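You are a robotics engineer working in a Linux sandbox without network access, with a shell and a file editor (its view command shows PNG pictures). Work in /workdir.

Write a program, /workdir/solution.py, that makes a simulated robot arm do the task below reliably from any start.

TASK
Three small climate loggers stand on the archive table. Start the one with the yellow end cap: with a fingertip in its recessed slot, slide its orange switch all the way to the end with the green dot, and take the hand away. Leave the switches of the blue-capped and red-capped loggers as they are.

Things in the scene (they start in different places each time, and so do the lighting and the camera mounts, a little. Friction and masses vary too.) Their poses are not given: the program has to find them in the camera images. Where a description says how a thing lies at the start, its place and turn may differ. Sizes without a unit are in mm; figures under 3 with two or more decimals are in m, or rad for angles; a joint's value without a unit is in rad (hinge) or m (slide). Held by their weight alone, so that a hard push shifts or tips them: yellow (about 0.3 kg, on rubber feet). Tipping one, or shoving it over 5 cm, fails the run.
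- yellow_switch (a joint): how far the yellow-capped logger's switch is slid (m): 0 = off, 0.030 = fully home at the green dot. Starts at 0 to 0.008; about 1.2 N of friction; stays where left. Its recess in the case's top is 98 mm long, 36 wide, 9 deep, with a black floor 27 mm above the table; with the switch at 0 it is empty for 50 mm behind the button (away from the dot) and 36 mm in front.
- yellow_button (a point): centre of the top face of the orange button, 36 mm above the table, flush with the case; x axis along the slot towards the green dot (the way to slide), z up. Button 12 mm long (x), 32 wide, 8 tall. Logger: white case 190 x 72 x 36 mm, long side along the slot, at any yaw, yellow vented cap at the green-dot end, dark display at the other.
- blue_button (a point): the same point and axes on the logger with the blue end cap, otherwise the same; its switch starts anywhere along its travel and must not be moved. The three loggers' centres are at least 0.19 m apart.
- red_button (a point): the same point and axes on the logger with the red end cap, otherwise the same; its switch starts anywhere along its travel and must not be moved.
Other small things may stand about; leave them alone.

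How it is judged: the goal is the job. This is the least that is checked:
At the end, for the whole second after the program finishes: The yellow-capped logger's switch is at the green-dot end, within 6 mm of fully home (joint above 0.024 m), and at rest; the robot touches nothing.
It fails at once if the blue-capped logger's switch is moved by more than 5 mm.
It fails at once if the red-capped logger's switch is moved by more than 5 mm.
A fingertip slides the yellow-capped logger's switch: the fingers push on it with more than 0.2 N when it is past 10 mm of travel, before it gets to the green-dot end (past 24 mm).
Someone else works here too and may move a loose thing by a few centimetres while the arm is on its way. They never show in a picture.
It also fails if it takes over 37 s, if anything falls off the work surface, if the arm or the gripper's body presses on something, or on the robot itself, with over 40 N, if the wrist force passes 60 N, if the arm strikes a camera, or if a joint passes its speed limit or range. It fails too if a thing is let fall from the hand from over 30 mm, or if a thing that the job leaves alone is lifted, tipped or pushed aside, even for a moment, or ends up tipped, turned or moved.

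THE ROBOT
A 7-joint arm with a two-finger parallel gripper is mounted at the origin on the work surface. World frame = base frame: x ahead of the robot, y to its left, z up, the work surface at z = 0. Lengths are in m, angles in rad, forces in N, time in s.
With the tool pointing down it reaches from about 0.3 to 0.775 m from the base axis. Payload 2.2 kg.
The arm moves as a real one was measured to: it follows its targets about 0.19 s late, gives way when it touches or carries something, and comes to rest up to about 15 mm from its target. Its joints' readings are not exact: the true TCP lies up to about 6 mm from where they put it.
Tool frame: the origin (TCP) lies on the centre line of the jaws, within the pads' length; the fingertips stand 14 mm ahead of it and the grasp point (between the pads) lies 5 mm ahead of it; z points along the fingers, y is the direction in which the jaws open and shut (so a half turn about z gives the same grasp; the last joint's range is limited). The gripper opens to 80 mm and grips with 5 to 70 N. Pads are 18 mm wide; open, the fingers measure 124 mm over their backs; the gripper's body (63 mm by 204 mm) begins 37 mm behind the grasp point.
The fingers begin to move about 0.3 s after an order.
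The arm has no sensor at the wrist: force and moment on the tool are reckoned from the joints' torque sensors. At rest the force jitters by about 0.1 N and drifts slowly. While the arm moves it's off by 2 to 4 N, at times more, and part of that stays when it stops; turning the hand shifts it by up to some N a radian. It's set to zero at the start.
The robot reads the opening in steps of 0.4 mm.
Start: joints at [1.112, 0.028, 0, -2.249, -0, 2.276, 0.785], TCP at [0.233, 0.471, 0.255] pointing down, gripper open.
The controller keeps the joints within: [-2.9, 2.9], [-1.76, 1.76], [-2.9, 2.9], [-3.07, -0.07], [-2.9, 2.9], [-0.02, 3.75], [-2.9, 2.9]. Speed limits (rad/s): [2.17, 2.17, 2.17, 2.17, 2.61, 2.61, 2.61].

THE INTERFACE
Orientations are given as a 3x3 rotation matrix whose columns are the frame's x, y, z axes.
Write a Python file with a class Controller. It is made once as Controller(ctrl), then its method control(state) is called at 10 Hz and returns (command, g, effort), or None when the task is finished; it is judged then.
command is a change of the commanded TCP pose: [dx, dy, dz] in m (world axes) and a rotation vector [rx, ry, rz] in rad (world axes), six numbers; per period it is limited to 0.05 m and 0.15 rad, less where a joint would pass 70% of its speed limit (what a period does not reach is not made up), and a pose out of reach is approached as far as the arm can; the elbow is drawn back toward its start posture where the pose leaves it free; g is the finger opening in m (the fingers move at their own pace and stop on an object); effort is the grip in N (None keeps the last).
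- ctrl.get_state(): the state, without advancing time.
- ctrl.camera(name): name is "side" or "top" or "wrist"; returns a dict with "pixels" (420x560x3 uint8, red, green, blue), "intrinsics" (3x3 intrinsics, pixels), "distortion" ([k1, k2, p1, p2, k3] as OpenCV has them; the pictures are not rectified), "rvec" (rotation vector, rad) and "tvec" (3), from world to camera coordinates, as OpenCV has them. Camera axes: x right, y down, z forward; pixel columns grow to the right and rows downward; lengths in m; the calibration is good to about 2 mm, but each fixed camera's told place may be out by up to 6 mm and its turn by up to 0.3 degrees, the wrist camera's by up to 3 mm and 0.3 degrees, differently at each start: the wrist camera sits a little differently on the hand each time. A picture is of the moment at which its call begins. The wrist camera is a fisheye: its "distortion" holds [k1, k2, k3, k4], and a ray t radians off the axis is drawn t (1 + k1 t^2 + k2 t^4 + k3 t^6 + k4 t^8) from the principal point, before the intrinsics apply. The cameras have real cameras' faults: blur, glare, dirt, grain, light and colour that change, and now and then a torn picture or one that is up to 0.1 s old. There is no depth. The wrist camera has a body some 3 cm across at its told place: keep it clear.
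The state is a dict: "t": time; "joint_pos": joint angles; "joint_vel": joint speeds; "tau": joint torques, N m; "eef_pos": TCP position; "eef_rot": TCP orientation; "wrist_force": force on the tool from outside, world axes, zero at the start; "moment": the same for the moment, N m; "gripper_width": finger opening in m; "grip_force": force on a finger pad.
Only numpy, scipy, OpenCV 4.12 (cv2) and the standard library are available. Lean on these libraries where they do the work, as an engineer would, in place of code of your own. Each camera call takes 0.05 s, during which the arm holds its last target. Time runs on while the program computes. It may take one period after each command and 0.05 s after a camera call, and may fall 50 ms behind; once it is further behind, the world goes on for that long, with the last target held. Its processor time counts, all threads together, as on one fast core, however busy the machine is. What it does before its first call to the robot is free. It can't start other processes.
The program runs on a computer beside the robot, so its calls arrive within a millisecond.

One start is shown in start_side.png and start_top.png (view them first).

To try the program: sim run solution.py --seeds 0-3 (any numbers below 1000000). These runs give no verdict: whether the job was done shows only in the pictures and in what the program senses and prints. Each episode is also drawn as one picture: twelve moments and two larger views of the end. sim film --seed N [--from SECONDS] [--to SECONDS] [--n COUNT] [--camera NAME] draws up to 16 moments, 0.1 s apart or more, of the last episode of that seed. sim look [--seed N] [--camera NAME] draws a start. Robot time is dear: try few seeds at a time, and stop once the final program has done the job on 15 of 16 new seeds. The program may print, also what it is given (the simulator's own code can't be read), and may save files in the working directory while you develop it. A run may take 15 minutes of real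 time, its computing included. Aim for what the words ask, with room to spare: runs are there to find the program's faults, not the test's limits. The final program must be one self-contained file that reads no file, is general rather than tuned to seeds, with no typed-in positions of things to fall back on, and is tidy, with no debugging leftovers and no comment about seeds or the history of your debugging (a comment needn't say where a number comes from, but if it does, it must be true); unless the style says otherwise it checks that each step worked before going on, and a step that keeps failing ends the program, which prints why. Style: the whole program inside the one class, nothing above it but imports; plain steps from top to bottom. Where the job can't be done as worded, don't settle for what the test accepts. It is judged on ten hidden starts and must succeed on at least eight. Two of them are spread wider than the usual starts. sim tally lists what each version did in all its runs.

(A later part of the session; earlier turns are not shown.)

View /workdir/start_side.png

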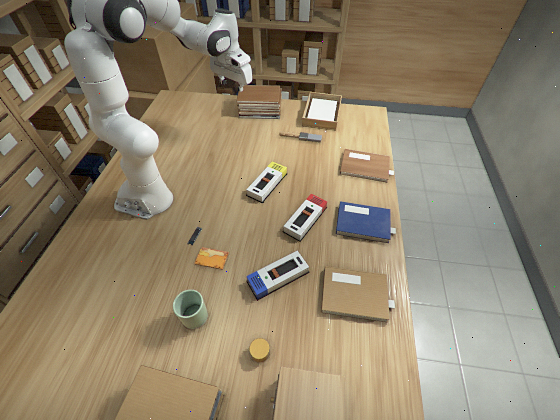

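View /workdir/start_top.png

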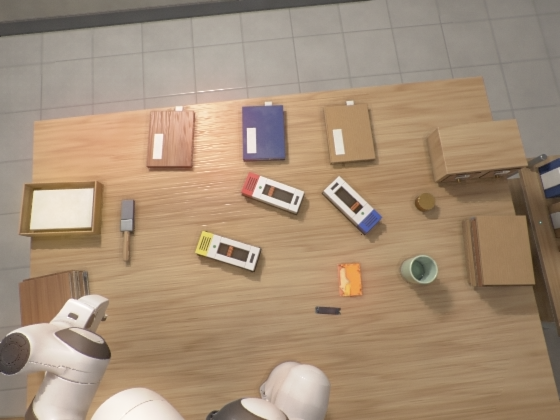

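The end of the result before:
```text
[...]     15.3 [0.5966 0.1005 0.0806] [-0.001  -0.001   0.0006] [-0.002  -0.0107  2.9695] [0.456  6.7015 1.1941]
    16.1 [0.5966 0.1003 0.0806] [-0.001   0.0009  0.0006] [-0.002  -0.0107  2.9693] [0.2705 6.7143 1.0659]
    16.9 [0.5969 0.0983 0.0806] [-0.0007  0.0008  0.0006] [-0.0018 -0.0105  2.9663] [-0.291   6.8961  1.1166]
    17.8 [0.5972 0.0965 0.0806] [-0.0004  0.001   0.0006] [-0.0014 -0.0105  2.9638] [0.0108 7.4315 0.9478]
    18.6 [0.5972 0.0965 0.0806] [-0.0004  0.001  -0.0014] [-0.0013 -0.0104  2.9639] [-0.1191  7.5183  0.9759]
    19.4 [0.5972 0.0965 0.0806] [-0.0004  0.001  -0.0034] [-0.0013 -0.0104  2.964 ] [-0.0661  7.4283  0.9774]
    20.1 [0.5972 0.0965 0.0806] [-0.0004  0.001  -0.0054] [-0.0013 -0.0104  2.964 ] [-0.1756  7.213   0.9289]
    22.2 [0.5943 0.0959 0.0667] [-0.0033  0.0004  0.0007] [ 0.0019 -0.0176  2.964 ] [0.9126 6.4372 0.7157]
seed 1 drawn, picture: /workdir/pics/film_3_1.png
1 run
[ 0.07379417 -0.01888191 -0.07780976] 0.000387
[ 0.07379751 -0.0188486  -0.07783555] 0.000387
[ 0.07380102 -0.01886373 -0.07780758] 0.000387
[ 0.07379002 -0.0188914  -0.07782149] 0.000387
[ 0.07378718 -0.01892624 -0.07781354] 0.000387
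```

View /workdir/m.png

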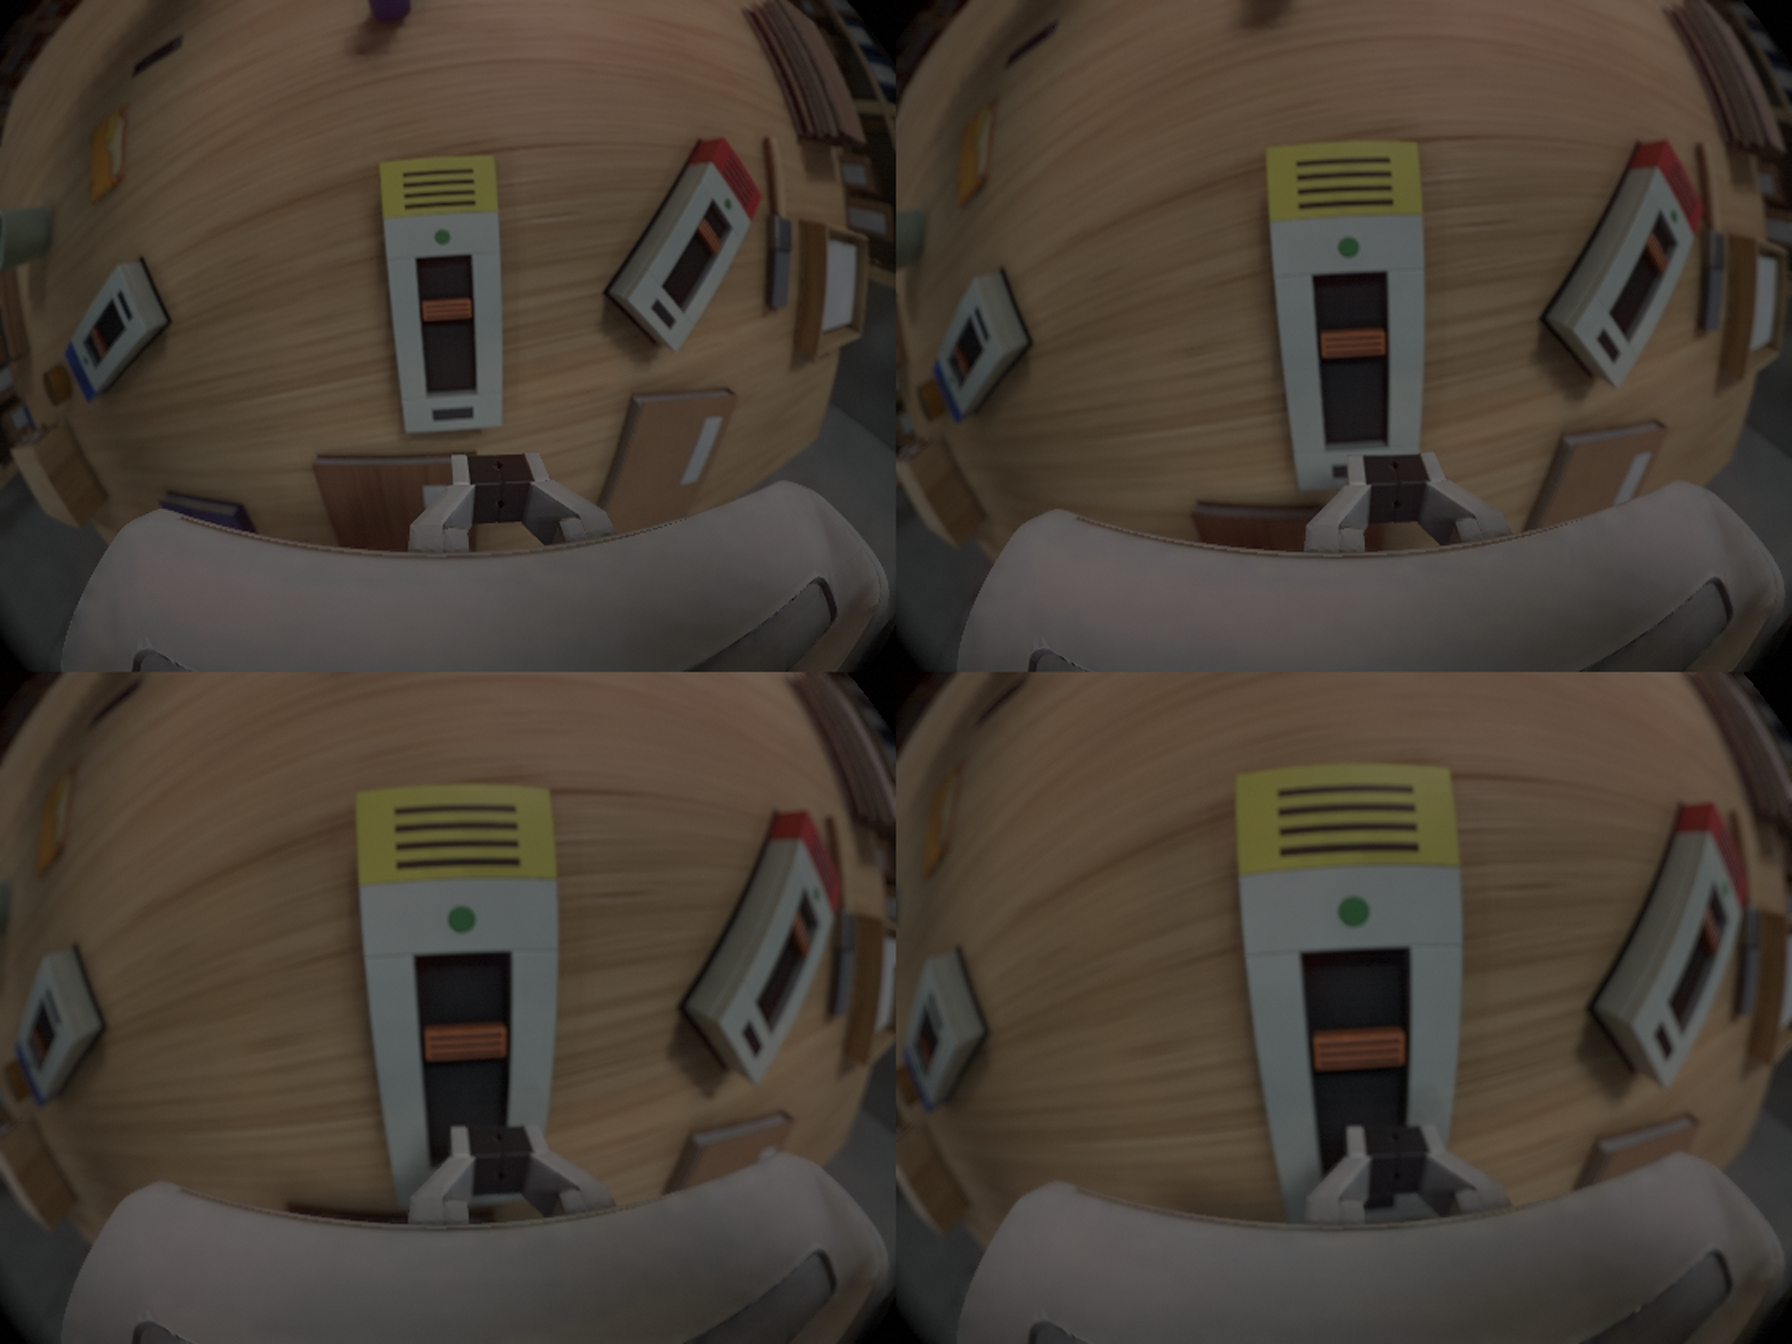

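```bash
cd /workdir; cat > v2.py <<'E'
import pickle,cv2,numpy as np
l,p=pickle.load(open('d/probe.pk','rb'))
out=[]
for s,c in p[:3]:
    yaw=np.radians(172.5);e=np.array([np.cos(yaw),np.sin(yaw),0]);n=np.array([-e[1],e[0],0])
    U,V=np.meshgrid(np.arange(-.1,.13,.0002),np.arange(.05,-.05,-.0002))
    P=np.array([.572,.1,.036])+U[...,None]*e+V[...,None]*n
    uv=cv2.fisheye.projectPoints(P.reshape(1,-1,3),np.array(c['rvec']),np.array(c['tvec']),np.array(c['intrinsics']),np.array(c['distortion']))[0].reshape(*U.shape,2).astype('f4')
    im=cv2.remap(c['pixels'],uv,None,cv2.INTER_CUBIC)
    out.append(cv2.convertScaleAbs(im[...,::-1],alpha=2))
cv2.imwrite('m.png',np.vstack(out))
E
python3 v2.py
```

View /workdir/m.png

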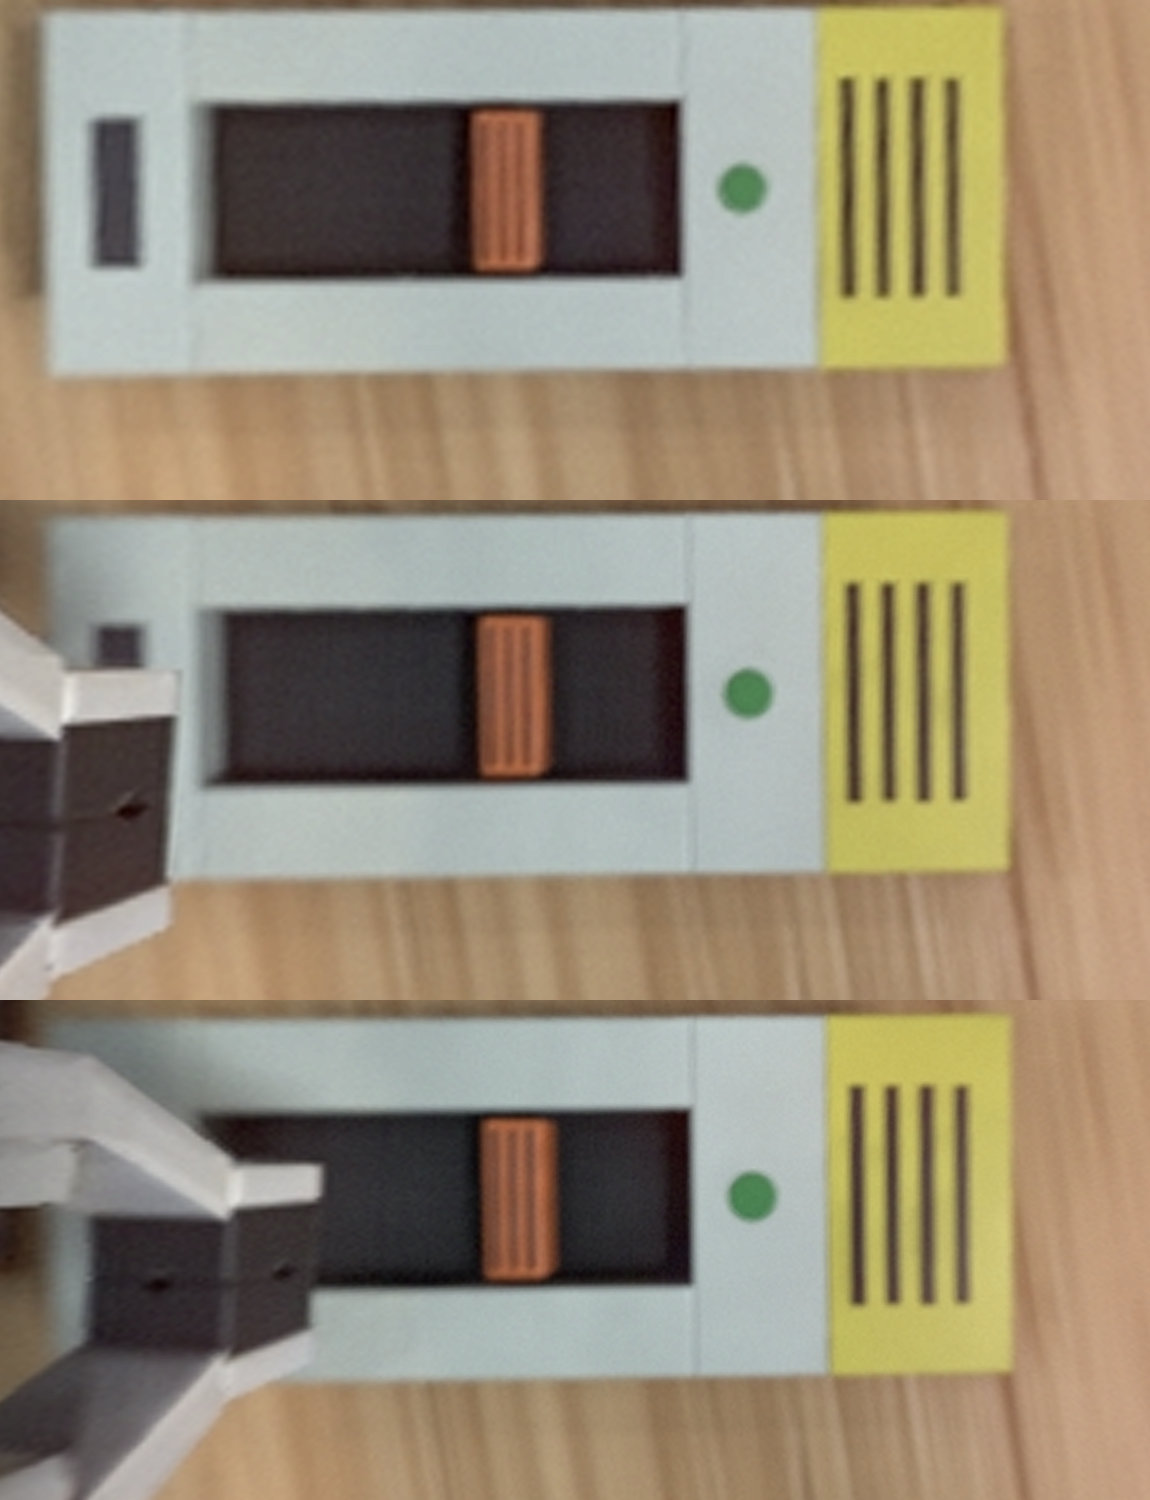

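```bash
cd /workdir; cat > solution.py <<'E'
import cv2
import numpy as np
from scipy.spatial.transform import Rotation


class Controller:
    """Slides the yellow-capped logger's switch home with the shut fingertips.

    A logger's pose is (origin, axes): the centre of the case's top face, and a rotation
    matrix with x towards the green dot and z up. Lengths are in m. The steps are
    generators that yield one command per period; one that fails raises RuntimeError.
    """

    # The logger; places along it are x in its own frame.
    CASE_HEIGHT = 0.036
    SLOT_REAR, SLOT_FRONT, SLOT_HALF_WIDTH, SLOT_DEPTH = -0.066, 0.032, 0.018, 0.009
    BUTTON_REAR, BUTTON_FRONT = -0.016, -0.004  # with the switch at 0
    HOME = 0.030
    HOME_TOLERANCE = 0.002

    # The shut fingers, whose jaw axis is laid along the slot.
    TIP_AHEAD = 0.014
    TIP_HALF_LENGTH = 0.0135
    # Outline of the hand as (z, half x, half y) in the tool frame, with a margin.
    HAND_OUTLINE = ((0.016, 0.013, 0.019), (-0.004, 0.015, 0.026),
                    (-0.018, 0.017, 0.034), (-0.030, 0.037, 0.120))

    # Heights of the fingertips over the case's top.
    LOOK_HEIGHT = 0.130
    AIM_HEIGHT = 0.030

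    PERIOD = 0.1
    LAST_ATTEMPT_TIME = 24.0

    def __init__(self, ctrl):
        self.ctrl = ctrl
        self.state = None
        self.steps = self.run()

    def control(self, state):
        self.state = state
        command = next(self.steps, None)
        return None if command is None else (command, 0.0, 20.0)

    # ---------------------------------------------------------------- the job

    def run(self):
        try:
            logger = yield from self.find_on_table()
        except RuntimeError as problem:
            print(f"Giving up: {problem}")
            return

        while self.state["t"] < self.LAST_ATTEMPT_TIME:
            try:
                logger = yield from self.look_from_above(logger)
                logger, travel = yield from self.aim(logger)
                if travel < self.HOME - self.HOME_TOLERANCE:
                    floor = yield from self.touch_floor(logger)
                    logger = yield from self.slide(logger, floor)
                    yield from self.withdraw(logger)
                    travel = yield from self.confirm(logger)
                print(f"Done: the switch is at {travel * 1000:.1f} mm.")
                return
            except RuntimeError as problem:
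                print(f"Attempt failed at {self.state['t']:.1f} s: {problem}")
                yield from self.rise(logger, self.AIM_HEIGHT)
        print("Giving up: no time is left for another attempt.")

    def find_on_table(self):
        """Rough pose of the yellow logger, from the fixed cameras."""
        for name in ("top", "side") * 3:
            yield np.zeros(6)
            logger = self.search(self.picture(name), (0.5, 0.0), (0.38, 0.62))
            if logger is not None:
                return logger
        raise RuntimeError("the fixed cameras show no yellow-capped logger")

    def look_from_above(self, logger):
        """Goes over the logger and finds it afresh, as it may have been moved."""
        yield from self.move(*self.over_gap(logger, self.LOOK_HEIGHT))
        for name, reach in (("wrist", 0.20), ("wrist", 0.20), ("side", 0.35), ("top", 0.35)):
            yield np.zeros(6)
            found = self.search(self.picture(name), logger[0][:2], (reach, reach))
            if found is not None:
                return found
        raise RuntimeError("the yellow-capped logger is not to be seen near its last place")

    def aim(self, logger):
        """Brings the fingertips just over the gap behind the button, until a new picture agrees."""
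        yield from self.move(*self.over_gap(logger, self.AIM_HEIGHT))
        for _ in range(4):
            logger, travel = yield from self.observe(logger)
            place, turn = self.over_gap(logger, self.AIM_HEIGHT)
            along, across, up = np.abs((place - self.tip()) @ logger[1])
            if along < 0.003 and across < 0.002 and up < 0.006:
                return logger, travel
            yield from self.settle(place, turn)
        raise RuntimeError("the fingertips would not line up with the slot")

    def touch_floor(self, logger):
        """Lowers the fingertips until they touch, and returns the height of the slot's floor."""
        place, turn = self.over_gap(logger, 0.0)
        down = np.array([0.0, 0.0, -1.0])
        free_forces = []
        while True:
            depth = place[2] - self.tip()[2]
            force = self.state["wrist_force"][2]
            if depth < -0.005 or len(free_forces) < 3:
                free_forces.append(force)
            if force - np.median(free_forces[-5:]) > 4.0:
                break
            if depth > self.SLOT_DEPTH + 0.008 or self.state["t"] > 34.0:
                raise RuntimeError("the fingertips found no floor in the slot")
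            yield self.creep(place, turn, down, 0.0025 if depth < -0.008 else 0.001)
        if depth < self.SLOT_DEPTH / 2:
            raise RuntimeError("the fingertips stopped short of the slot's floor")
        return self.tip()[2]

    def slide(self, logger, floor):
        """Pushes the button home with the fingertips just off the floor, watching it move."""
        height = floor + 0.003
        place, turn = self.over_gap(logger, height - logger[0][2])
        for _ in range(15):
            if self.tip()[2] > floor + 0.0007:
                break
            yield self.creep(place, turn, np.array([0.0, 0.0, 1.0]), 0.0012)

        forward = logger[1][:, 0]
        expected_end = place @ forward - self.gap_x() + self.BUTTON_REAR + self.HOME - self.TIP_HALF_LENGTH
        limit = expected_end + 0.008
        end = limit
        free_force = self.state["wrist_force"]
        deadline = self.state["t"] + 9.0
        while True:
            tracked, travel = self.measure(logger, find_height=False)
            along = self.tip() @ forward
            if travel is not None:
                logger = tracked
                if travel < self.HOME - self.HOME_TOLERANCE or end == limit:
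                    end = min(limit, along + self.HOME - travel + 0.0005) if travel > 0.015 else limit
            if along >= end:
                return logger
            if np.linalg.norm((self.state["wrist_force"] - free_force)[:2]) > 12.0:
                raise RuntimeError("the fingertips jammed in the slot")
            if self.state["t"] > deadline:
                raise RuntimeError("the slide took too long")
            place, turn = self.over_gap(logger, height - logger[0][2])
            yield self.creep(place, turn, forward, np.clip(0.16 * (end - along), 0.0006, 0.003))

    def withdraw(self, logger):
        """Backs off the button, then lifts the fingertips out of the slot."""
        for _ in range(3):
            yield np.r_[-0.003 * logger[1][:, 0], 0.0, 0.0, 0.0]
        yield from self.rise(logger, self.AIM_HEIGHT + 0.02)

    def confirm(self, logger):
        """Checks that the hand is clear and the switch is home."""
        logger, travel = yield from self.observe(logger)
        if self.tip()[2] < logger[0][2] + 0.015:
            raise RuntimeError("the hand is not clear of the logger")
        if travel < self.HOME - self.HOME_TOLERANCE:
            raise RuntimeError(f"the switch stopped at {travel * 1000:.1f} mm")
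        return travel

    # ---------------------------------------------------------------- motion

    def tip(self):
        return self.state["eef_pos"] + self.TIP_AHEAD * self.state["eef_rot"][:, 2]

    def gap_x(self):
        return (self.SLOT_REAR + self.BUTTON_REAR) / 2

    def over_gap(self, logger, height):
        """Fingertip place and hand turn over the gap behind the button, camera facing outward."""
        origin, axes = logger
        place = origin + axes @ (self.gap_x(), 0.0, height)
        outward = origin
        if np.linalg.norm((place - self.tip())[:2]) < 0.1:
            outward = self.state["eef_rot"][:, 0]
        side = 1.0 if axes[:, 1] @ outward > 0 else -1.0
        return place, np.column_stack([side * axes[:, 1], side * axes[:, 0], -axes[:, 2]])

    def error_to(self, place, turn):
        """The six-number command that leads from the present pose to the given one."""
        twist = Rotation.from_matrix(turn @ self.state["eef_rot"].T).as_rotvec()
        return np.r_[place - self.tip(), twist]

    def move(self, place, turn):
        """A smooth straight move, then a pause for the arm to catch up."""
        error = self.error_to(place, turn)
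        distance, angle = np.linalg.norm(error[:3]), np.linalg.norm(error[3:])
        duration = max(0.4, 3.0 * np.sqrt(distance), angle / 0.85)
        phase = np.linspace(0.0, np.pi, int(np.ceil(duration / self.PERIOD)) + 1)
        for share in np.diff(-np.cos(phase) / 2):
            yield share * error
        for _ in range(3):
            yield np.zeros(6)

    def rise(self, logger, height):
        """Lifts the fingertips straight up to at least this height over the logger."""
        place = self.tip()
        place[2] = max(place[2], logger[0][2] + height)
        yield from self.move(place, self.state["eef_rot"])

    def correction(self, error):
        """One period's feedback; the extra gain on small errors takes up the joints' sticking."""
        shift = 0.2 * error[:3] + np.clip(0.15 * error[:3], -0.0003, 0.0003)
        return np.r_[np.clip(shift, -0.01, 0.01), np.clip(0.1 * error[3:], -0.05, 0.05)]

    def settle(self, place, turn):
        """Trims away what a move has left over."""
        close = 0
        for _ in range(20):
            error = self.error_to(place, turn)
            near = np.linalg.norm(error[:2]) < 0.0015 and abs(error[2]) < 0.004
            close = close + 1 if near and np.linalg.norm(error[3:]) < 0.03 else 0
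            if close == 2:
                return
            yield self.correction(error)

    def creep(self, place, turn, direction, step):
        """A command that takes one step along the line through place, steering onto that line."""
        error = self.error_to(place, turn)
        error[:3] -= (error[:3] @ direction) * direction
        return self.correction(error) + np.r_[step * direction, 0.0, 0.0, 0.0]

    # ---------------------------------------------------------------- vision

    def picture(self, name):
        """A picture and its calibration; also brings the state up to that moment."""
        self.state = self.ctrl.get_state()
        camera = dict(self.ctrl.camera(name))
        camera["wrist"] = name == "wrist"
        camera["rotation"] = Rotation.from_rotvec(np.ravel(camera["rvec"])).as_matrix()
        camera["eye"] = -camera["rotation"].T @ np.ravel(camera["tvec"])
        return camera

    def observe(self, logger):
        """The logger's pose and its switch's travel, once two wrist pictures in a row agree."""
        before = None
        for _ in range(6):
            seen, travel = self.measure(logger, find_height=True)
            if travel is not None:
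                if before and np.linalg.norm(seen[0] - logger[0]) < 0.0015 and abs(travel - before[0]) < 0.001:
                    return seen, travel
                logger, before = seen, [travel]
            yield np.zeros(6)
        raise RuntimeError("the wrist camera has lost the logger")

    def measure(self, logger, find_height):
        """The pose and the switch's travel from one wrist picture; travel is None if unreadable."""
        camera = self.picture("wrist")
        seen, score = self.fit(camera, logger, find_height)
        if score < 0.8 or self.cap_yellowness(camera, seen) < 0.15:
            return logger, None
        return seen, self.switch_travel(camera, seen)

    def search(self, camera, centre, half_size):
        """The yellow logger in a patch of the table, or None: the face is matched at every yaw."""
        pixel = 0.003
        plane = (np.r_[centre, self.CASE_HEIGHT], np.eye(3))
        image, x, y = self.rectify(camera, plane, half_size, pixel)
        image = image.min(axis=2)
        u, v = np.meshgrid(*[np.arange(-34, 35) * pixel] * 2)
        yaws = np.radians(np.arange(0, 360, 10))
        scores = []
        for yaw in yaws:
            along, across = u * np.cos(yaw) + v * np.sin(yaw), v * np.cos(yaw) - u * np.sin(yaw)
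            face, inside = self.draw_face(along, across, 2 * pixel, (0.0, 0.0, 10.0))
            scores.append(cv2.matchTemplate(image, face, cv2.TM_CCOEFF_NORMED, mask=inside.astype(np.uint8)))
        scores = np.array(scores)
        scores[~(np.abs(scores) <= 1.0)] = 0.0
        peaks = scores.max(axis=0)

        best, best_score = None, 0.75
        for _ in range(5):
            _, peak, _, (col, row) = cv2.minMaxLoc(peaks)
            if peak < 0.5:
                break
            cv2.circle(peaks, (col, row), 15, 0.0, -1)
            origin = plane[0] + (x[0, col + 34], y[row + 34, 0], 0.0)
            axes = Rotation.from_euler("z", yaws[scores[:, row, col].argmax()]).as_matrix()
            logger, score = self.fit(camera, (origin, axes), find_height=camera["wrist"])
            if score > best_score and self.cap_yellowness(camera, logger) > 0.15:
                best, best_score = logger, score
        return best

    def fit(self, camera, logger, find_height):
        """Refines a pose by aligning the drawn face with the picture; returns it and the correlation."""
        pixel, half_size = 0.001, (0.11, 0.05)
        centre = np.array(half_size) / pixel
        motion = cv2.MOTION_AFFINE if find_height else cv2.MOTION_EUCLIDEAN
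        criteria = (cv2.TERM_CRITERIA_COUNT | cv2.TERM_CRITERIA_EPS, 25, 1e-4)
        origin, axes = logger
        for blur, mode in ((11, cv2.MOTION_EUCLIDEAN), (5, motion)):
            image, x, y = self.rectify(camera, (origin, axes), half_size, pixel)
            face, usable = self.draw_face(x, y, pixel, (camera["eye"] - origin) @ axes)
            if camera["wrist"]:
                usable &= ~self.behind_hand(camera, (origin, axes), x, y)
            try:
                score, warp = cv2.findTransformECC(image.min(axis=2), face, np.eye(2, 3, dtype=np.float32),
                                                   mode, criteria, usable.astype(np.uint8), blur)
            except cv2.error:
                return logger, 0.0
            warp = cv2.invertAffineTransform(warp).astype(float)
            shown = origin + axes[:, :2] @ (warp @ np.r_[centre, 1.0] - centre) * pixel
            # A face that shows too large is nearer to the camera than the plane it was drawn on.
            origin = camera["eye"] + (shown - camera["eye"]) / np.linalg.norm(warp[:, 0])
            axes = axes @ Rotation.from_euler("z", np.arctan2(warp[1, 0], warp[0, 0])).as_matrix()
        if abs(origin[2] - self.CASE_HEIGHT) > 0.015:
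            return logger, 0.0
        return (origin, axes), score

    def rectify(self, camera, plane, half_size, pixel):
        """The picture redrawn on a plane (origin, axes), with each pixel's x and y in that plane."""
        origin, axes = plane
        cols, rows = np.round(np.array(half_size) / pixel).astype(int)
        corner = origin - pixel * axes[:, :2] @ (cols, rows)
        to_ray = camera["rotation"] @ np.column_stack([pixel * axes[:, :2], corner - camera["eye"]])
        lens = cv2.fisheye if camera["wrist"] else cv2
        maps = lens.initUndistortRectifyMap(np.array(camera["intrinsics"]), np.array(camera["distortion"]),
                                            np.linalg.inv(to_ray), np.eye(3),
                                            (2 * cols + 1, 2 * rows + 1), cv2.CV_32FC1)
        image = cv2.remap(camera["pixels"], *maps, cv2.INTER_LINEAR).astype(np.float32)
        x, y = np.meshgrid(np.arange(-cols, cols + 1) * pixel, np.arange(-rows, rows + 1) * pixel)
        return image, x, y

    def draw_face(self, x, y, softness, eye):
        """A logger's top as its darkest colour channel shows it from eye, and where the case is."""
        def ramp(distance):
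            return np.clip(distance / softness + 0.5, 0.0, 1.0)

        def box(px, py, rear, front, half_width):
            return ramp(np.minimum(np.minimum(px - rear, front - px), half_width - np.abs(py)))

        slot = (self.SLOT_REAR, self.SLOT_FRONT, self.SLOT_HALF_WIDTH)
        sink = self.SLOT_DEPTH / eye[2]
        opening = box(x, y, *slot)
        floor = np.minimum(opening, box(x + sink * (x - eye[0]), y + sink * (y - eye[1]), *slot))
        display = box(x, y, -0.0855, -0.0765, 0.015)
        dot = ramp(0.0047 - np.hypot(x - 0.043, y))
        cap = ramp(x - 0.058)
        face = 1.0 - 0.25 * opening - 0.55 * floor - 0.7 * display - 0.6 * dot - 0.6 * cap
        return face.astype(np.float32), (np.abs(x) < 0.092) & (np.abs(y) < 0.033)

    def behind_hand(self, camera, plane, x, y):
        """Which points of a plane the gripper hides from the wrist camera."""
        to_tool = self.state["eef_rot"].T
        eye = to_tool @ (camera["eye"] - self.state["eef_pos"])
        rays = np.dstack([x, y]) @ (to_tool @ plane[1][:, :2]).T + to_tool @ (plane[0] - camera["eye"])
        hidden = np.zeros(x.shape, bool)
        for z, half_x, half_y in self.HAND_OUTLINE:
            reach = np.minimum((z - eye[2]) / rays[..., 2], 1.0)
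            hidden |= (eye[0] + reach * rays[..., 0] < half_x) & (np.abs(eye[1] + reach * rays[..., 1]) < half_y)
        return hidden

    def balanced_face(self, camera, logger, pixel):
        """The camera's half of the logger's top, in colours relative to the white case."""
        image, x, y = self.rectify(camera, logger, (0.095, 0.036), pixel)
        y = y * np.sign((camera["eye"] - logger[0]) @ logger[1][:, 1])
        white = np.median(image[(x > -0.02) & (x < 0.052) & (y > 0.022) & (y < 0.032)], axis=0)
        return image / np.maximum(white, 1.0), x, y

    def cap_yellowness(self, camera, logger):
        """Well above zero for a yellow cap, about zero or less for a red or a blue one."""
        image, x, y = self.balanced_face(camera, logger, 0.002)
        red, green, blue = image[(x > 0.062) & (x < 0.091) & (y > 0.005) & (y < 0.032)].mean(axis=0)
        return (min(red, green) - blue) / max(red, green, blue, 0.01)

    def switch_travel(self, camera, logger):
        """The switch's travel from the orange button's front edge, or None if no button shows."""
        image, x, y = self.balanced_face(camera, logger, 0.0005)
        rows = (y[:, 0] > 0.005) & (y[:, 0] < 0.014)
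        cols = (x[0] > self.BUTTON_REAR - 0.003) & (x[0] < self.SLOT_FRONT - 0.001)
        orange = (image[rows, :, 0] - image[rows, :, 2]).mean(axis=0)[cols]
        level = (orange.max() + np.percentile(orange, 25)) / 2
        button = np.flatnonzero(orange > level)
        if orange.max() - level < 0.06 or len(button) < 10 or button[-1] == len(orange) - 1:
            return None
        edge = [button[-1] + 1, button[-1]]
        return np.interp(level, orange[edge], x[0, cols][edge]) - self.BUTTON_FRONT
E
cat > off.py <<'E'
import pickle,glob,time,numpy as np,cv2
from solution import Controller
np.set_printoptions(precision=4,suppress=True)
class F:
    def get_state(s): return s.st
    def camera(s,n): return s.d[n]
f=F();C=Controller(f)
def sh(l): return None if l is None else (l[0],round(np.degrees(np.arctan2(l[1][1,0],l[1][0,0])),2))
if __name__=='__main__':
  for g in sorted(glob.glob('d/g*.pk')):
    f.d=pickle.load(open(g,'rb'));f.st=f.d['st']
    for n in('top','side'):
        t=time.process_time();c=C.picture(n);l=C.search(c,(.5,0),(.38,.62));print(n,sh(l),time.process_time()-t,C.fit(c,l,False)[1],C.cap_yellowness(c,l))
  L,P=pickle.load(open('d/probe.pk','rb'))
  for s,c in P:
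    f.st=s;f.d={'wrist':c};t=time.process_time();c=C.picture('wrist');l=C.search(c,(.57,.1),(.2,.2));t1=time.process_time()
    l2,tr=C.measure(l,True);print(sh(l),sh(l2),tr,t1-t,time.process_time()-t1,C.fit(c,l,True)[1])
E
python3 off.py
```

```text
top (array([0.4918, 0.2595, 0.036 ]), np.float64(-116.41)) 0.8334076449999999 0.965711007239595 0.37072533
side (array([0.4889, 0.2617, 0.036 ]), np.float64(-116.15)) 0.7781377639999998 0.9365619650348367 0.32315752
top (array([0.5542, 0.1048, 0.036 ]), np.float64(171.36)) 0.7871061949999998 0.9705663744468331 0.3799456
side (array([0.5598, 0.0925, 0.036 ]), np.float64(171.2)) 0.7904967910000003 0.9429420927196014 0.41124687
(array([0.5652, 0.0888, 0.0387]), np.float64(172.9)) (array([0.5653, 0.0888, 0.0386]), np.float64(172.9)) 0.0074876024428249775 0.23488518399999947 0.019368555000000676 0.9864868236629564
(array([0.5641, 0.09  , 0.0427]), np.float64(173.1)) (array([0.5641, 0.09  , 0.0421]), np.float64(173.08)) 0.008803647528102351 0.24876875200000015 0.049931260000000144 0.9854680639265221
(array([0.5635, 0.0909, 0.0406]), np.float64(173.23)) (array([0.5635, 0.0909, 0.0407]), np.float64(173.27)) 0.009380318687424043 0.259617993 0.02102165300000003 0.9773233577503645
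(array([0.5637, 0.0907, 0.0406]), np.float64(173.16)) (array([0.5637, 0.0907, 0.0407]), np.float64(173.16)) 0.00908060138368822 0.23679808499999933 0.020722360000000606 0.9763304037511829
(array([0.5634, 0.0911, 0.04  ]), np.float64(173.2)) (array([0.5634, 0.0911, 0.0397]), np.float64(173.23)) 0.009258301187240569 0.25883419100000005 0.021435483999999505 0.9702294161385443
```

```bash
cd /workdir; cat > wrap.txt <<'E'


import pickle, time
_Base = Controller
class Controller(_Base):
    def __init__(s, ctrl):
        super().__init__(ctrl); s.log=[]; s.pics=[]; s.ms=[]; s.phase=''
        np.set_printoptions(precision=4,suppress=True,linewidth=200)
        for n in 'find_on_table look_from_above aim touch_floor slide withdraw confirm'.split():
            setattr(s,n,s.w(n,getattr(s,n)))
    def w(s,n,f):
        def g(*a):
            s.phase=n
            r=yield from f(*a)
            l=r if n in('find_on_table','look_from_above','slide') else r[0] if n=='aim' else None
            txt='' if l is None else f"{l[0]*1000} yaw {np.degrees(np.arctan2(l[1][1,0],l[1][0,0])):.1f}"
            if l is not None: s.L=l
            if n=='aim': txt+=f" travel {r[1]*1000:.1f}"
            print(f"{s.state['t']:.1f} {n} {txt} tip {np.round((s.tip()-s.L[0])@s.L[1]*1000,1)}")
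            return r
        return g
    def picture(s,n):
        c=super().picture(n); s.pics.append((s.phase,s.state,c)); return c
    def measure(s,l,find_height):
        r=super().measure(l,find_height); s.ms.append((s.phase,s.state,l,r,len(s.pics)-1)); return r
    def control(s,st):
        u=super().control(st)
        if u is None:
            fn=f'/workdir/d/r{time.time_ns()}.pk'; print(fn)
            pickle.dump((s.log,s.pics,s.ms),open(fn,'wb'))
        else: s.log.append((s.phase,st,u[0],getattr(s,'L',None)))
        return u
E
cat > show.py <<'E'
import pickle,sys,numpy as np
np.set_printoptions(precision=1,suppress=True,linewidth=200)
log,pics,ms=pickle.load(open(sys.argv[1],'rb'))
ev=[]
for ph,st,u,L in log:
    if ph in sys.argv[2:]:
        tip=st['eef_pos']+.014*st['eef_rot'][:,2]
        ev.append((st['t'],f"{ph} tip {(tip-L[0])@L[1]*1e3} F {st['wrist_force']@L[1]} u {u[:3]@L[1]*1e3} {u[3:]*1e3}"))
for ph,st,l,(s,tr),i in ms:
    if ph in sys.argv[2:]: ev.append((st['t']+.001,f"      pic{i} {s[0]*1e3} travel {tr and round(tr*1e3,1)}"))
for t,e in sorted(ev): print(f'{t:.2f}',e)
E
cat solution.py wrap.txt > dev.py; sim run dev.py --seeds 1
```

```text
seed 1: ran (15.71 s, 0.66 s of it while the program computed)
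  peaks (forces smoothed over 0.04 s; joint_speed as a share of its limit): {'wrist_N': 5.54, 'joint_speed': 0.38}
  printed:
    0.1 find_on_table [554.211  104.79    36.0001] yaw 171.4 tip [ 373.  -313.3  204.3]
    3.3 look_from_above [563.0548  87.6385  38.4156] yaw 172.6 tip [-28.2 -13.4 125.6]
    4.9 aim [561.1847  88.645   37.8047] yaw 172.0 travel 5.5 tip [-39.5   0.4  32.4]
    7.7 touch_floor  tip [-40.6   0.  -10. ]
    12.8 slide [560.3195  93.7296  37.8048] yaw 174.1 tip [-1.2 -0.3 -6.5]
    14.2 withdraw  tip [-8.9 -5.6 49.4]
    14.4 confirm  tip [-7.7 -5.2 48.5]
    Done: the switch is at 30.2 mm.
    /workdir/d/r1799213683971148099.pk
seed 1 drawn, picture: /workdir/pics/film_4_1.png
1 run
```

```bash
cd /workdir; python3 show.py d/r1799213683971148099.pk aim touch_floor slide withdraw confirm; cat > pv.py <<'E'
import pickle,sys,numpy as np,cv2
log,pics,ms=pickle.load(open(sys.argv[1],'rb'))
im=[pics[int(i)][2]['pixels'][...,::-1] for i in sys.argv[2:]]
while len(im)%3: im.append(0*im[0])
cv2.imwrite('m.png',cv2.convertScaleAbs(np.vstack([np.hstack(im[i:i+3]) for i in range(0,len(im),3)]),alpha=1.4))
E
python3 pv.py d/r1799213683971148099.pk 1 3 4 20 -3 -1
```

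View /workdir/m.png

```text
3.30 aim tip [-28.2 -13.4 125.6] F [-0.2 -1.7  0.4] u [-0.3  0.3 -2.3] [0.2 0.4 0.8]
3.56 aim tip [-28.4 -14.4 125.5] F [-0.3 -2.3  0.3] u [-0.9  1.  -6.8] [0.6 1.3 2.2]
3.66 aim tip [-28.3 -14.4 125.2] F [-0.3 -2.4  0.3] u [ -1.4   1.5 -10.6] [0.9 2.  3.5]
3.76 aim tip [-27.8 -14.2 123.3] F [-0.4 -3.3 -0.3] u [ -1.8   1.9 -13.3] [1.2 2.5 4.4]
3.86 aim tip [-26.6 -12.9 117.9] F [-0.1 -3.2  0.2] u [ -2.    2.1 -14.8] [1.3 2.8 4.9]
3.96 aim tip [-25.7 -10.6 108.8] F [-0.4 -2.6  1.2] u [ -2.    2.1 -14.8] [1.3 2.8 4.9]
4.06 aim tip [-26.5  -7.9  96.4] F [-0.2 -2.5 -0.1] u [ -1.8   1.9 -13.3] [1.2 2.5 4.4]
4.16 aim tip [-28.   -5.1  81.5] F [-0.9 -2.5 -0.2] u [ -1.4   1.5 -10.6] [0.9 2.  3.5]
4.26 aim tip [-29.7  -2.4  66.1] F [-1.1 -1.5 -0.1] u [-0.9  1.  -6.8] [0.6 1.3 2.2]
4.36 aim tip [-31.5  -0.2  52. ] F [ 0.3 -2.7 -1.5] u [-0.3  0.3 -2.3] [0.2 0.4 0.8]
4.46 aim tip [-33.1   1.2  40.9] F [-0.5 -1.  -1.1] u [0. 0. 0.] [0. 0. 0.]
4.56 aim tip [-34.5   1.9  33.7] F [-0.8 -1.6 -1.6] u [0. 0. 0.] [0. 0. 0.]
4.66 aim tip [-35.6   1.8  30.8] F [-0.4 -1.1 -0.8] u [0. 0. 0.] [0. 0. 0.]
4.76 aim tip [-36.4   1.1  30.9] F [-0.3 -1.5 -0.1] u [0. 0. 0.] [0. 0. 0.]
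4.76       pic2 [561.2  88.7  37.8] travel 5.5
4.91 touch_floor tip [-39.5   0.4  32.4] F [-0.6 -1.3  0.2] u [-0.5 -0.1 -2.5] [ 0.1 -2.9 -0.9]
4.91       pic3 [561.2  88.6  37.8] travel 5.5
5.06 touch_floor tip [-39.7   0.   32.4] F [-0.7 -1.2  0.3] u [-0.5 -0.  -2.5] [-0.1 -2.9 -0.8]
5.16 touch_floor tip [-39.7  -0.2  32.3] F [-0.7 -1.3  0.6] u [-0.5  0.1 -2.5] [-0.3 -2.9 -0.8]
5.26 touch_floor tip [-40.1  -0.5  31.7] F [-0.7 -1.9  0.8] u [-0.3  0.2 -2.5] [-0.4 -2.6 -0.8]
5.36 touch_floor tip [-40.6  -0.6  29.9] F [-0.8 -1.7  1.1] u [-0.2  0.2 -2.5] [-0.6 -2.4 -0.7]
5.46 touch_floor tip [-40.9  -0.5  27.3] F [-0.7 -1.4  1.5] u [-0.   0.2 -2.5] [-0.7 -2.1 -0.7]
5.56 touch_floor tip [-41.2  -0.2  24.3] F [-1.  -1.7  1.2] u [ 0.1  0.1 -2.5] [-0.7 -1.9 -0.8]
5.66 touch_floor tip [-41.5   0.   21.5] F [ 0.1 -1.7  1.1] u [ 0.2 -0.  -2.5] [-0.6 -1.7 -0.9]
5.76 touch_floor tip [-41.7   0.3  18.9] F [-0.3 -1.4  1.5] u [ 0.2 -0.1 -2.5] [-0.6 -1.5 -1. ]
5.86 touch_floor tip [-41.8   0.4  16.3] F [-0.3 -0.9  1.1] u [ 0.3 -0.2 -2.5] [-0.6 -1.3 -1.2]
5.96 touch_floor tip [-41.9   0.5  13.9] F [ 0.4 -1.6  1.1] u [ 0.3 -0.2 -2.5] [-0.5 -1.2 -1.3]
6.06 touch_floor tip [-41.9   0.4  11.5] F [-0.2 -1.5  1.1] u [ 0.3 -0.1 -2.5] [-0.5 -1.  -1.5]
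6.16 touch_floor tip [-41.8   0.3   9.1] F [ 0.3 -1.7  0.6] u [ 0.3 -0.1 -2.5] [-0.4 -0.9 -1.5]
6.26 touch_floor tip [-41.6   0.1   6.5] F [ 0.9 -2.   0.7] u [ 0.2 -0.  -1. ] [-0.4 -0.8 -1.5]
6.36 touch_floor tip [-41.5  -0.1   4.1] F [ 1.2 -1.9  0.3] u [ 0.2  0.  -1. ] [-0.3 -0.7 -1.3]
6.46 touch_floor tip [-41.3  -0.1   1.9] F [ 1.  -2.1  0.3] u [ 0.1  0.  -1. ] [-0.2 -0.6 -1.2]
6.56 touch_floor tip [-41.1  -0.2   0.3] F [-0.1 -2.3  0.2] u [ 0.   0.1 -1. ] [-0.2 -0.6 -1.1]
6.66 touch_floor tip [-41.2  -0.2  -0.6] F [-0.3 -2.4  0.5] u [ 0.1  0.1 -1. ] [-0.1 -0.5 -1. ]
6.76 touch_floor tip [-41.2  -0.2  -1.4] F [-0.2 -2.2  0.7] u [ 0.1  0.1 -1. ] [-0.1 -0.4 -0.8]
6.86 touch_floor tip [-41.3  -0.1  -2.2] F [-0.6 -2.8  0.5] u [ 0.1  0.  -1. ] [-0.1 -0.3 -0.7]
6.96 touch_floor tip [-41.2  -0.   -3.1] F [-0.9 -2.9  0.8] u [ 0.1  0.  -1. ] [-0.1 -0.3 -0.6]
7.06 touch_floor tip [-41.2   0.1  -4.1] F [-1.4 -2.4  0.6] u [ 0.1 -0.  -1. ] [-0.  -0.3 -0.5]
7.16 touch_floor tip [-41.1   0.1  -5.1] F [-0.9 -2.2  0.5] u [ 0. -0. -1.] [-0.  -0.2 -0.5]
7.26 touch_floor tip [-41.    0.2  -6.1] F [-0.8 -2.   0.6] u [ 0.  -0.1 -1. ] [-0.  -0.2 -0.4]
7.36 touch_floor tip [-40.9   0.1  -7.1] F [-0.5 -1.6  1. ] u [-0. -0. -1.] [ 0.  -0.2 -0.3]
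7.46 touch_floor tip [-40.8   0.1  -8.2] F [-0.3 -1.7  0.8] u [-0.1 -0.  -1. ] [ 0.  -0.2 -0.3]
7.56 touch_floor tip [-40.6   0.1  -9.1] F [-0.1 -1.7  1.1] u [-0.1 -0.  -1. ] [ 0.  -0.1 -0.3]
7.66 slide tip [-40.6   0.  -10. ] F [ 2.  -1.1  5.3] u [-0.2 -0.   1.2] [ 0.  -0.1 -0.2]
7.76 slide tip [-40.6   0.1  -9.9] F [ 1.5 -1.2  5.2] u [-0.1 -0.   1.2] [ 0.  -0.1 -0.2]
7.86 slide tip [-40.5   0.1 -10. ] F [ 1.5 -1.2  5.6] u [-0.2 -0.   1.2] [ 0.1 -0.1 -0.2]
7.96 slide tip [-40.6   0.1 -10. ] F [ 1.9 -1.   5.7] u [-0.2 -0.   1.2] [ 0.1 -0.1 -0.1]
8.06 slide tip [-40.6   0.  -10. ] F [ 2.2 -1.   5.7] u [-0.1 -0.   1.2] [ 0.1 -0.1 -0.1]
8.16 slide tip [-40.6   0.1 -10. ] F [ 1.8 -1.2  4.9] u [-0.1 -0.   1.2] [ 0.1 -0.1 -0.1]
8.26 slide tip [-40.6   0.   -9.9] F [ 1.8 -1.1  4.4] u [-0.1 -0.   1.2] [ 0.1 -0.1 -0.1]
8.36 slide tip [-40.6   0.   -9.9] F [ 1.6 -1.   3.7] u [-0.1 -0.   1.2] [ 0.1 -0.1 -0.1]
8.46 slide tip [-40.7  -0.   -9.8] F [-0.4 -1.6  1.2] u [-0.1  0.   1.2] [ 0.1 -0.1 -0.1]
8.56 slide tip [-41.7  -0.2  -9.1] F [-0.4 -1.6  1.2] u [ 3.  -0.9  0.7] [0.  0.1 1.8]
8.56       pic4 [561.2  91.3  37.8] travel 5.5
8.71 slide tip [-43.2  -0.4  -8.1] F [-0.3 -1.5  1.2] u [ 3.  -0.9  0.4] [-0.   0.4  1.6]
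8.71       pic5 [561.2  91.3  37.8] travel 5.5
8.86 slide tip [-43.1  -1.1  -8.1] F [ 0.  -1.5  1.3] u [ 3.  -0.7  0.4] [-0.   0.4  1.6]
8.86       pic6 [561.3  91.3  37.8] travel 5.6
9.01 slide tip [-42.6  -2.8  -8.1] F [-0.2 -1.6  0.7] u [ 3.  -0.2  0.4] [-0.1  0.4  1.6]
9.01       pic7 [561.5  91.3  37.8] travel 5.7
9.16 slide tip [-41.7  -4.1  -8.3] F [-0.8 -0.8  1.2] u [3.  0.2 0.5] [-0.1  0.3  1.6]
9.16       pic8 [561.8  91.4  37.8] travel 5.9
9.31 slide tip [-39.3  -4.6  -8.5] F [-0.6 -2.1  0.6] u [3.  0.3 0.5] [-0.1  0.   1.6]
9.31       pic9 [561.9  91.4  37.8] travel 6.1
9.46 slide tip [-36.6  -4.5  -8.1] F [-1.  -1.7  0.4] u [3.  0.2 0.4] [-0.1 -0.2  1.6]
9.46       pic10 [561.9  91.5  37.8] travel 6.2
9.61 slide tip [-33.7  -4.2  -7.5] F [-1.1 -2.2  1. ] u [3.  0.1 0.2] [-0.1 -0.2  1.6]
9.61       pic11 [561.9  91.6  37.8] travel 6.1
9.76 slide tip [-30.7  -3.9  -6.9] F [-1.1 -2.3  1.3] u [ 3.  -0.1 -0. ] [-0.1 -0.2  1.6]
9.76       pic12 [561.7  91.6  37.8] travel 6.1
9.91 slide tip [-27.6  -3.7  -6.6] F [ 0.  -1.9  0.7] u [ 3.  -0.2 -0.1] [-0.1 -0.2  1.6]
9.91       pic13 [561.7  91.7  37.8] travel 6.2
10.06 slide tip [-24.6  -3.6  -6.5] F [-1.6 -1.8 -0.4] u [ 3.  -0.2 -0.2] [-0.1 -0.2  1.5]
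10.06       pic14 [561.7  91.8  37.8] travel 6.5
10.21 slide tip [-23.1  -3.6  -6.4] F [-2.8 -1.5  0. ] u [ 3.  -0.3 -0.2] [-0.1  0.2  1.4]
10.21       pic15 [561.   91.9  37.8] travel 7.4
10.36 slide tip [-20.9  -3.7  -6.4] F [-2.8 -1.4  0.1] u [ 3.  -0.3 -0.2] [-0.1  0.3  1.4]
10.36       pic16 [561.1  92.   37.8] travel 9.6
10.51 slide tip [-18.1  -3.8  -6.5] F [-3.4 -2.2  0.7] u [ 3.  -0.3 -0.2] [-0.2  0.3  1.3]
10.51       pic17 [561.1  92.1  37.8] travel 12.4
10.66 slide tip [-15.2  -3.9  -6.5] F [-3.3 -2.   0.2] u [ 2.4 -0.3 -0.2] [-0.2  0.3  1.3]
10.66       pic18 [561.2  92.2  37.8] travel 15.3
10.81 slide tip [-12.3  -4.   -6.5] F [-3.7 -1.6  0.3] u [ 2.  -0.3 -0.2] [-0.2  0.3  1.3]
10.81       pic19 [561.1  92.3  37.8] travel 18.2
10.96 slide tip [-9.6 -4.1 -6.5] F [-3.9 -2.1  0. ] u [ 1.5 -0.4 -0.2] [-0.2  0.2  1.2]
10.96       pic20 [561.1  92.4  37.8] travel 20.9
11.11 slide tip [-7.4 -4.1 -6.5] F [-4.  -2.5 -0.3] u [ 1.2 -0.4 -0.2] [-0.2  0.2  1.2]
11.11       pic21 [561.1  92.5  37.8] travel 23.1
11.26 slide tip [-5.6 -4.2 -6.5] F [-3.9 -1.6 -0.2] u [ 0.9 -0.4 -0.2] [-0.2  0.2  1.2]
11.26       pic22 [561.2  92.6  37.8] travel 24.9
11.41 slide tip [-4.2 -4.2 -6.5] F [-4.1 -1.5  0. ] u [ 0.7 -0.4 -0.2] [-0.2  0.1  1.2]
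11.41       pic23 [561.2  92.6  37.8] travel 26.3
11.56 slide tip [-3.2 -4.3 -6.6] F [-4.2 -1.2  0.2] u [ 0.6 -0.4 -0.1] [-0.2  0.1  1.1]
11.56       pic24 [561.2  92.7  37.8] travel 27.4
11.71 slide tip [-2.5 -4.4 -6.5] F [-4.1 -0.8 -0.1] u [ 0.6 -0.4 -0.2] [-0.2  0.1  1. ]
11.71       pic25 [561.2  92.7  37.8] travel 28.1
11.86 slide tip [-1.9 -4.3 -6.6] F [-4.  -0.4 -0. ] u [ 0.6 -0.4 -0.1] [-0.1  0.1  0.9]
11.86       pic26 [561.2  92.8  37.8] travel 28.6
12.01 slide tip [-1.4 -4.4 -6.6] F [-4.2 -0.1 -0. ] u [ 0.6 -0.4 -0.1] [-0.1  0.1  0.8]
12.01       pic27 [561.2  92.8  37.8] travel 29.2
12.16 slide tip [-0.8 -4.4 -6.6] F [-4.3  0.1  0.2] u [ 0.6 -0.4 -0.1] [-0.1  0.1  0.9]
12.16       pic28 [561.2  92.8  37.8] travel 29.7
12.31 slide tip [-0.5 -4.5 -6.6] F [-4.3  0.2  0.6] u [ 0.6 -0.4 -0.1] [-0.1  0.1  0.8]
12.31       pic29 [561.1  92.9  37.8] travel 29.9
12.46 slide tip [-0.5 -4.5 -6.6] F [-4.4  0.3  0.6] u [ 0.6 -0.4 -0.1] [-0.   0.2  0.7]
12.46       pic30 [561.1  92.9  37.8] travel 29.9
12.61 slide tip [-0.2 -4.8 -6.6] F [-4.2  0.   1.1] u [ 0.6 -0.4 -0.1] [-0.   0.2  0.6]
12.61       pic31 [560.8  93.3  37.8] travel 29.9
12.76 withdraw tip [-1.2 -0.3 -6.5] F [-3.6  0.   1.5] u [-3. -0.  0.] [0. 0. 0.]
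12.76       pic32 [560.3  93.7  37.8] travel 29.9
12.91 withdraw tip [-0.8 -0.7 -6.6] F [-3.8  0.1  1. ] u [-3. -0.  0.] [0. 0. 0.]
13.01 withdraw tip [-0.7 -0.7 -6.6] F [-3.6  0.2  1.1] u [-3. -0.  0.] [0. 0. 0.]
13.11 withdraw tip [-0.8 -0.7 -6.5] F [-3.5  0.1  1.2] u [0.  0.  2.2] [0. 0. 0.]
13.21 withdraw tip [-0.8 -0.7 -6.5] F [-2.6 -0.5  0.4] u [0.  0.  6.1] [0. 0. 0.]
13.31 withdraw tip [-0.9 -1.  -6.4] F [-2.3 -1.   0.2] u [0.  0.  9.2] [0. 0. 0.]
13.41 withdraw tip [-1.3 -2.  -5.3] F [-1.8 -0.9  0.1] u [ 0.   0.  10.8] [0. 0. 0.]
13.51 withdraw tip [-3.2 -3.2 -1.1] F [-1.7 -2.2  0.8] u [ 0.   0.  10.8] [0. 0. 0.]
13.61 withdraw tip [-5.7 -4.2  6.4] F [-1.5 -1.8 -0.8] u [0.  0.  9.2] [0. 0. 0.]
13.71 withdraw tip [-7.6 -4.9 16.8] F [-1.4 -2.8 -0.9] u [0.  0.  6.1] [0. 0. 0.]
13.81 withdraw tip [-9.1 -5.4 28.4] F [-2.4 -2.4 -1.3] u [0.  0.  2.2] [0. 0. 0.]
13.91 withdraw tip [-10.2  -5.8  39. ] F [-0.8 -2.5 -1.4] u [0. 0. 0.] [0. 0. 0.]
14.01 withdraw tip [-10.3  -6.   46.2] F [-1.5 -2.4 -0.5] u [0. 0. 0.] [0. 0. 0.]
14.11 withdraw tip [-9.8 -5.8 49.4] F [-1.2 -2.4 -0.2] u [0. 0. 0.] [0. 0. 0.]
14.21 confirm tip [-8.9 -5.6 49.4] F [-1.7 -2.9 -0.5] u [0. 0. 0.] [0. 0. 0.]
14.21       pic33 [560.4  90.9  39. ] travel 30.2
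14.36       pic34 [560.4  90.8  39. ] travel 30.2
```

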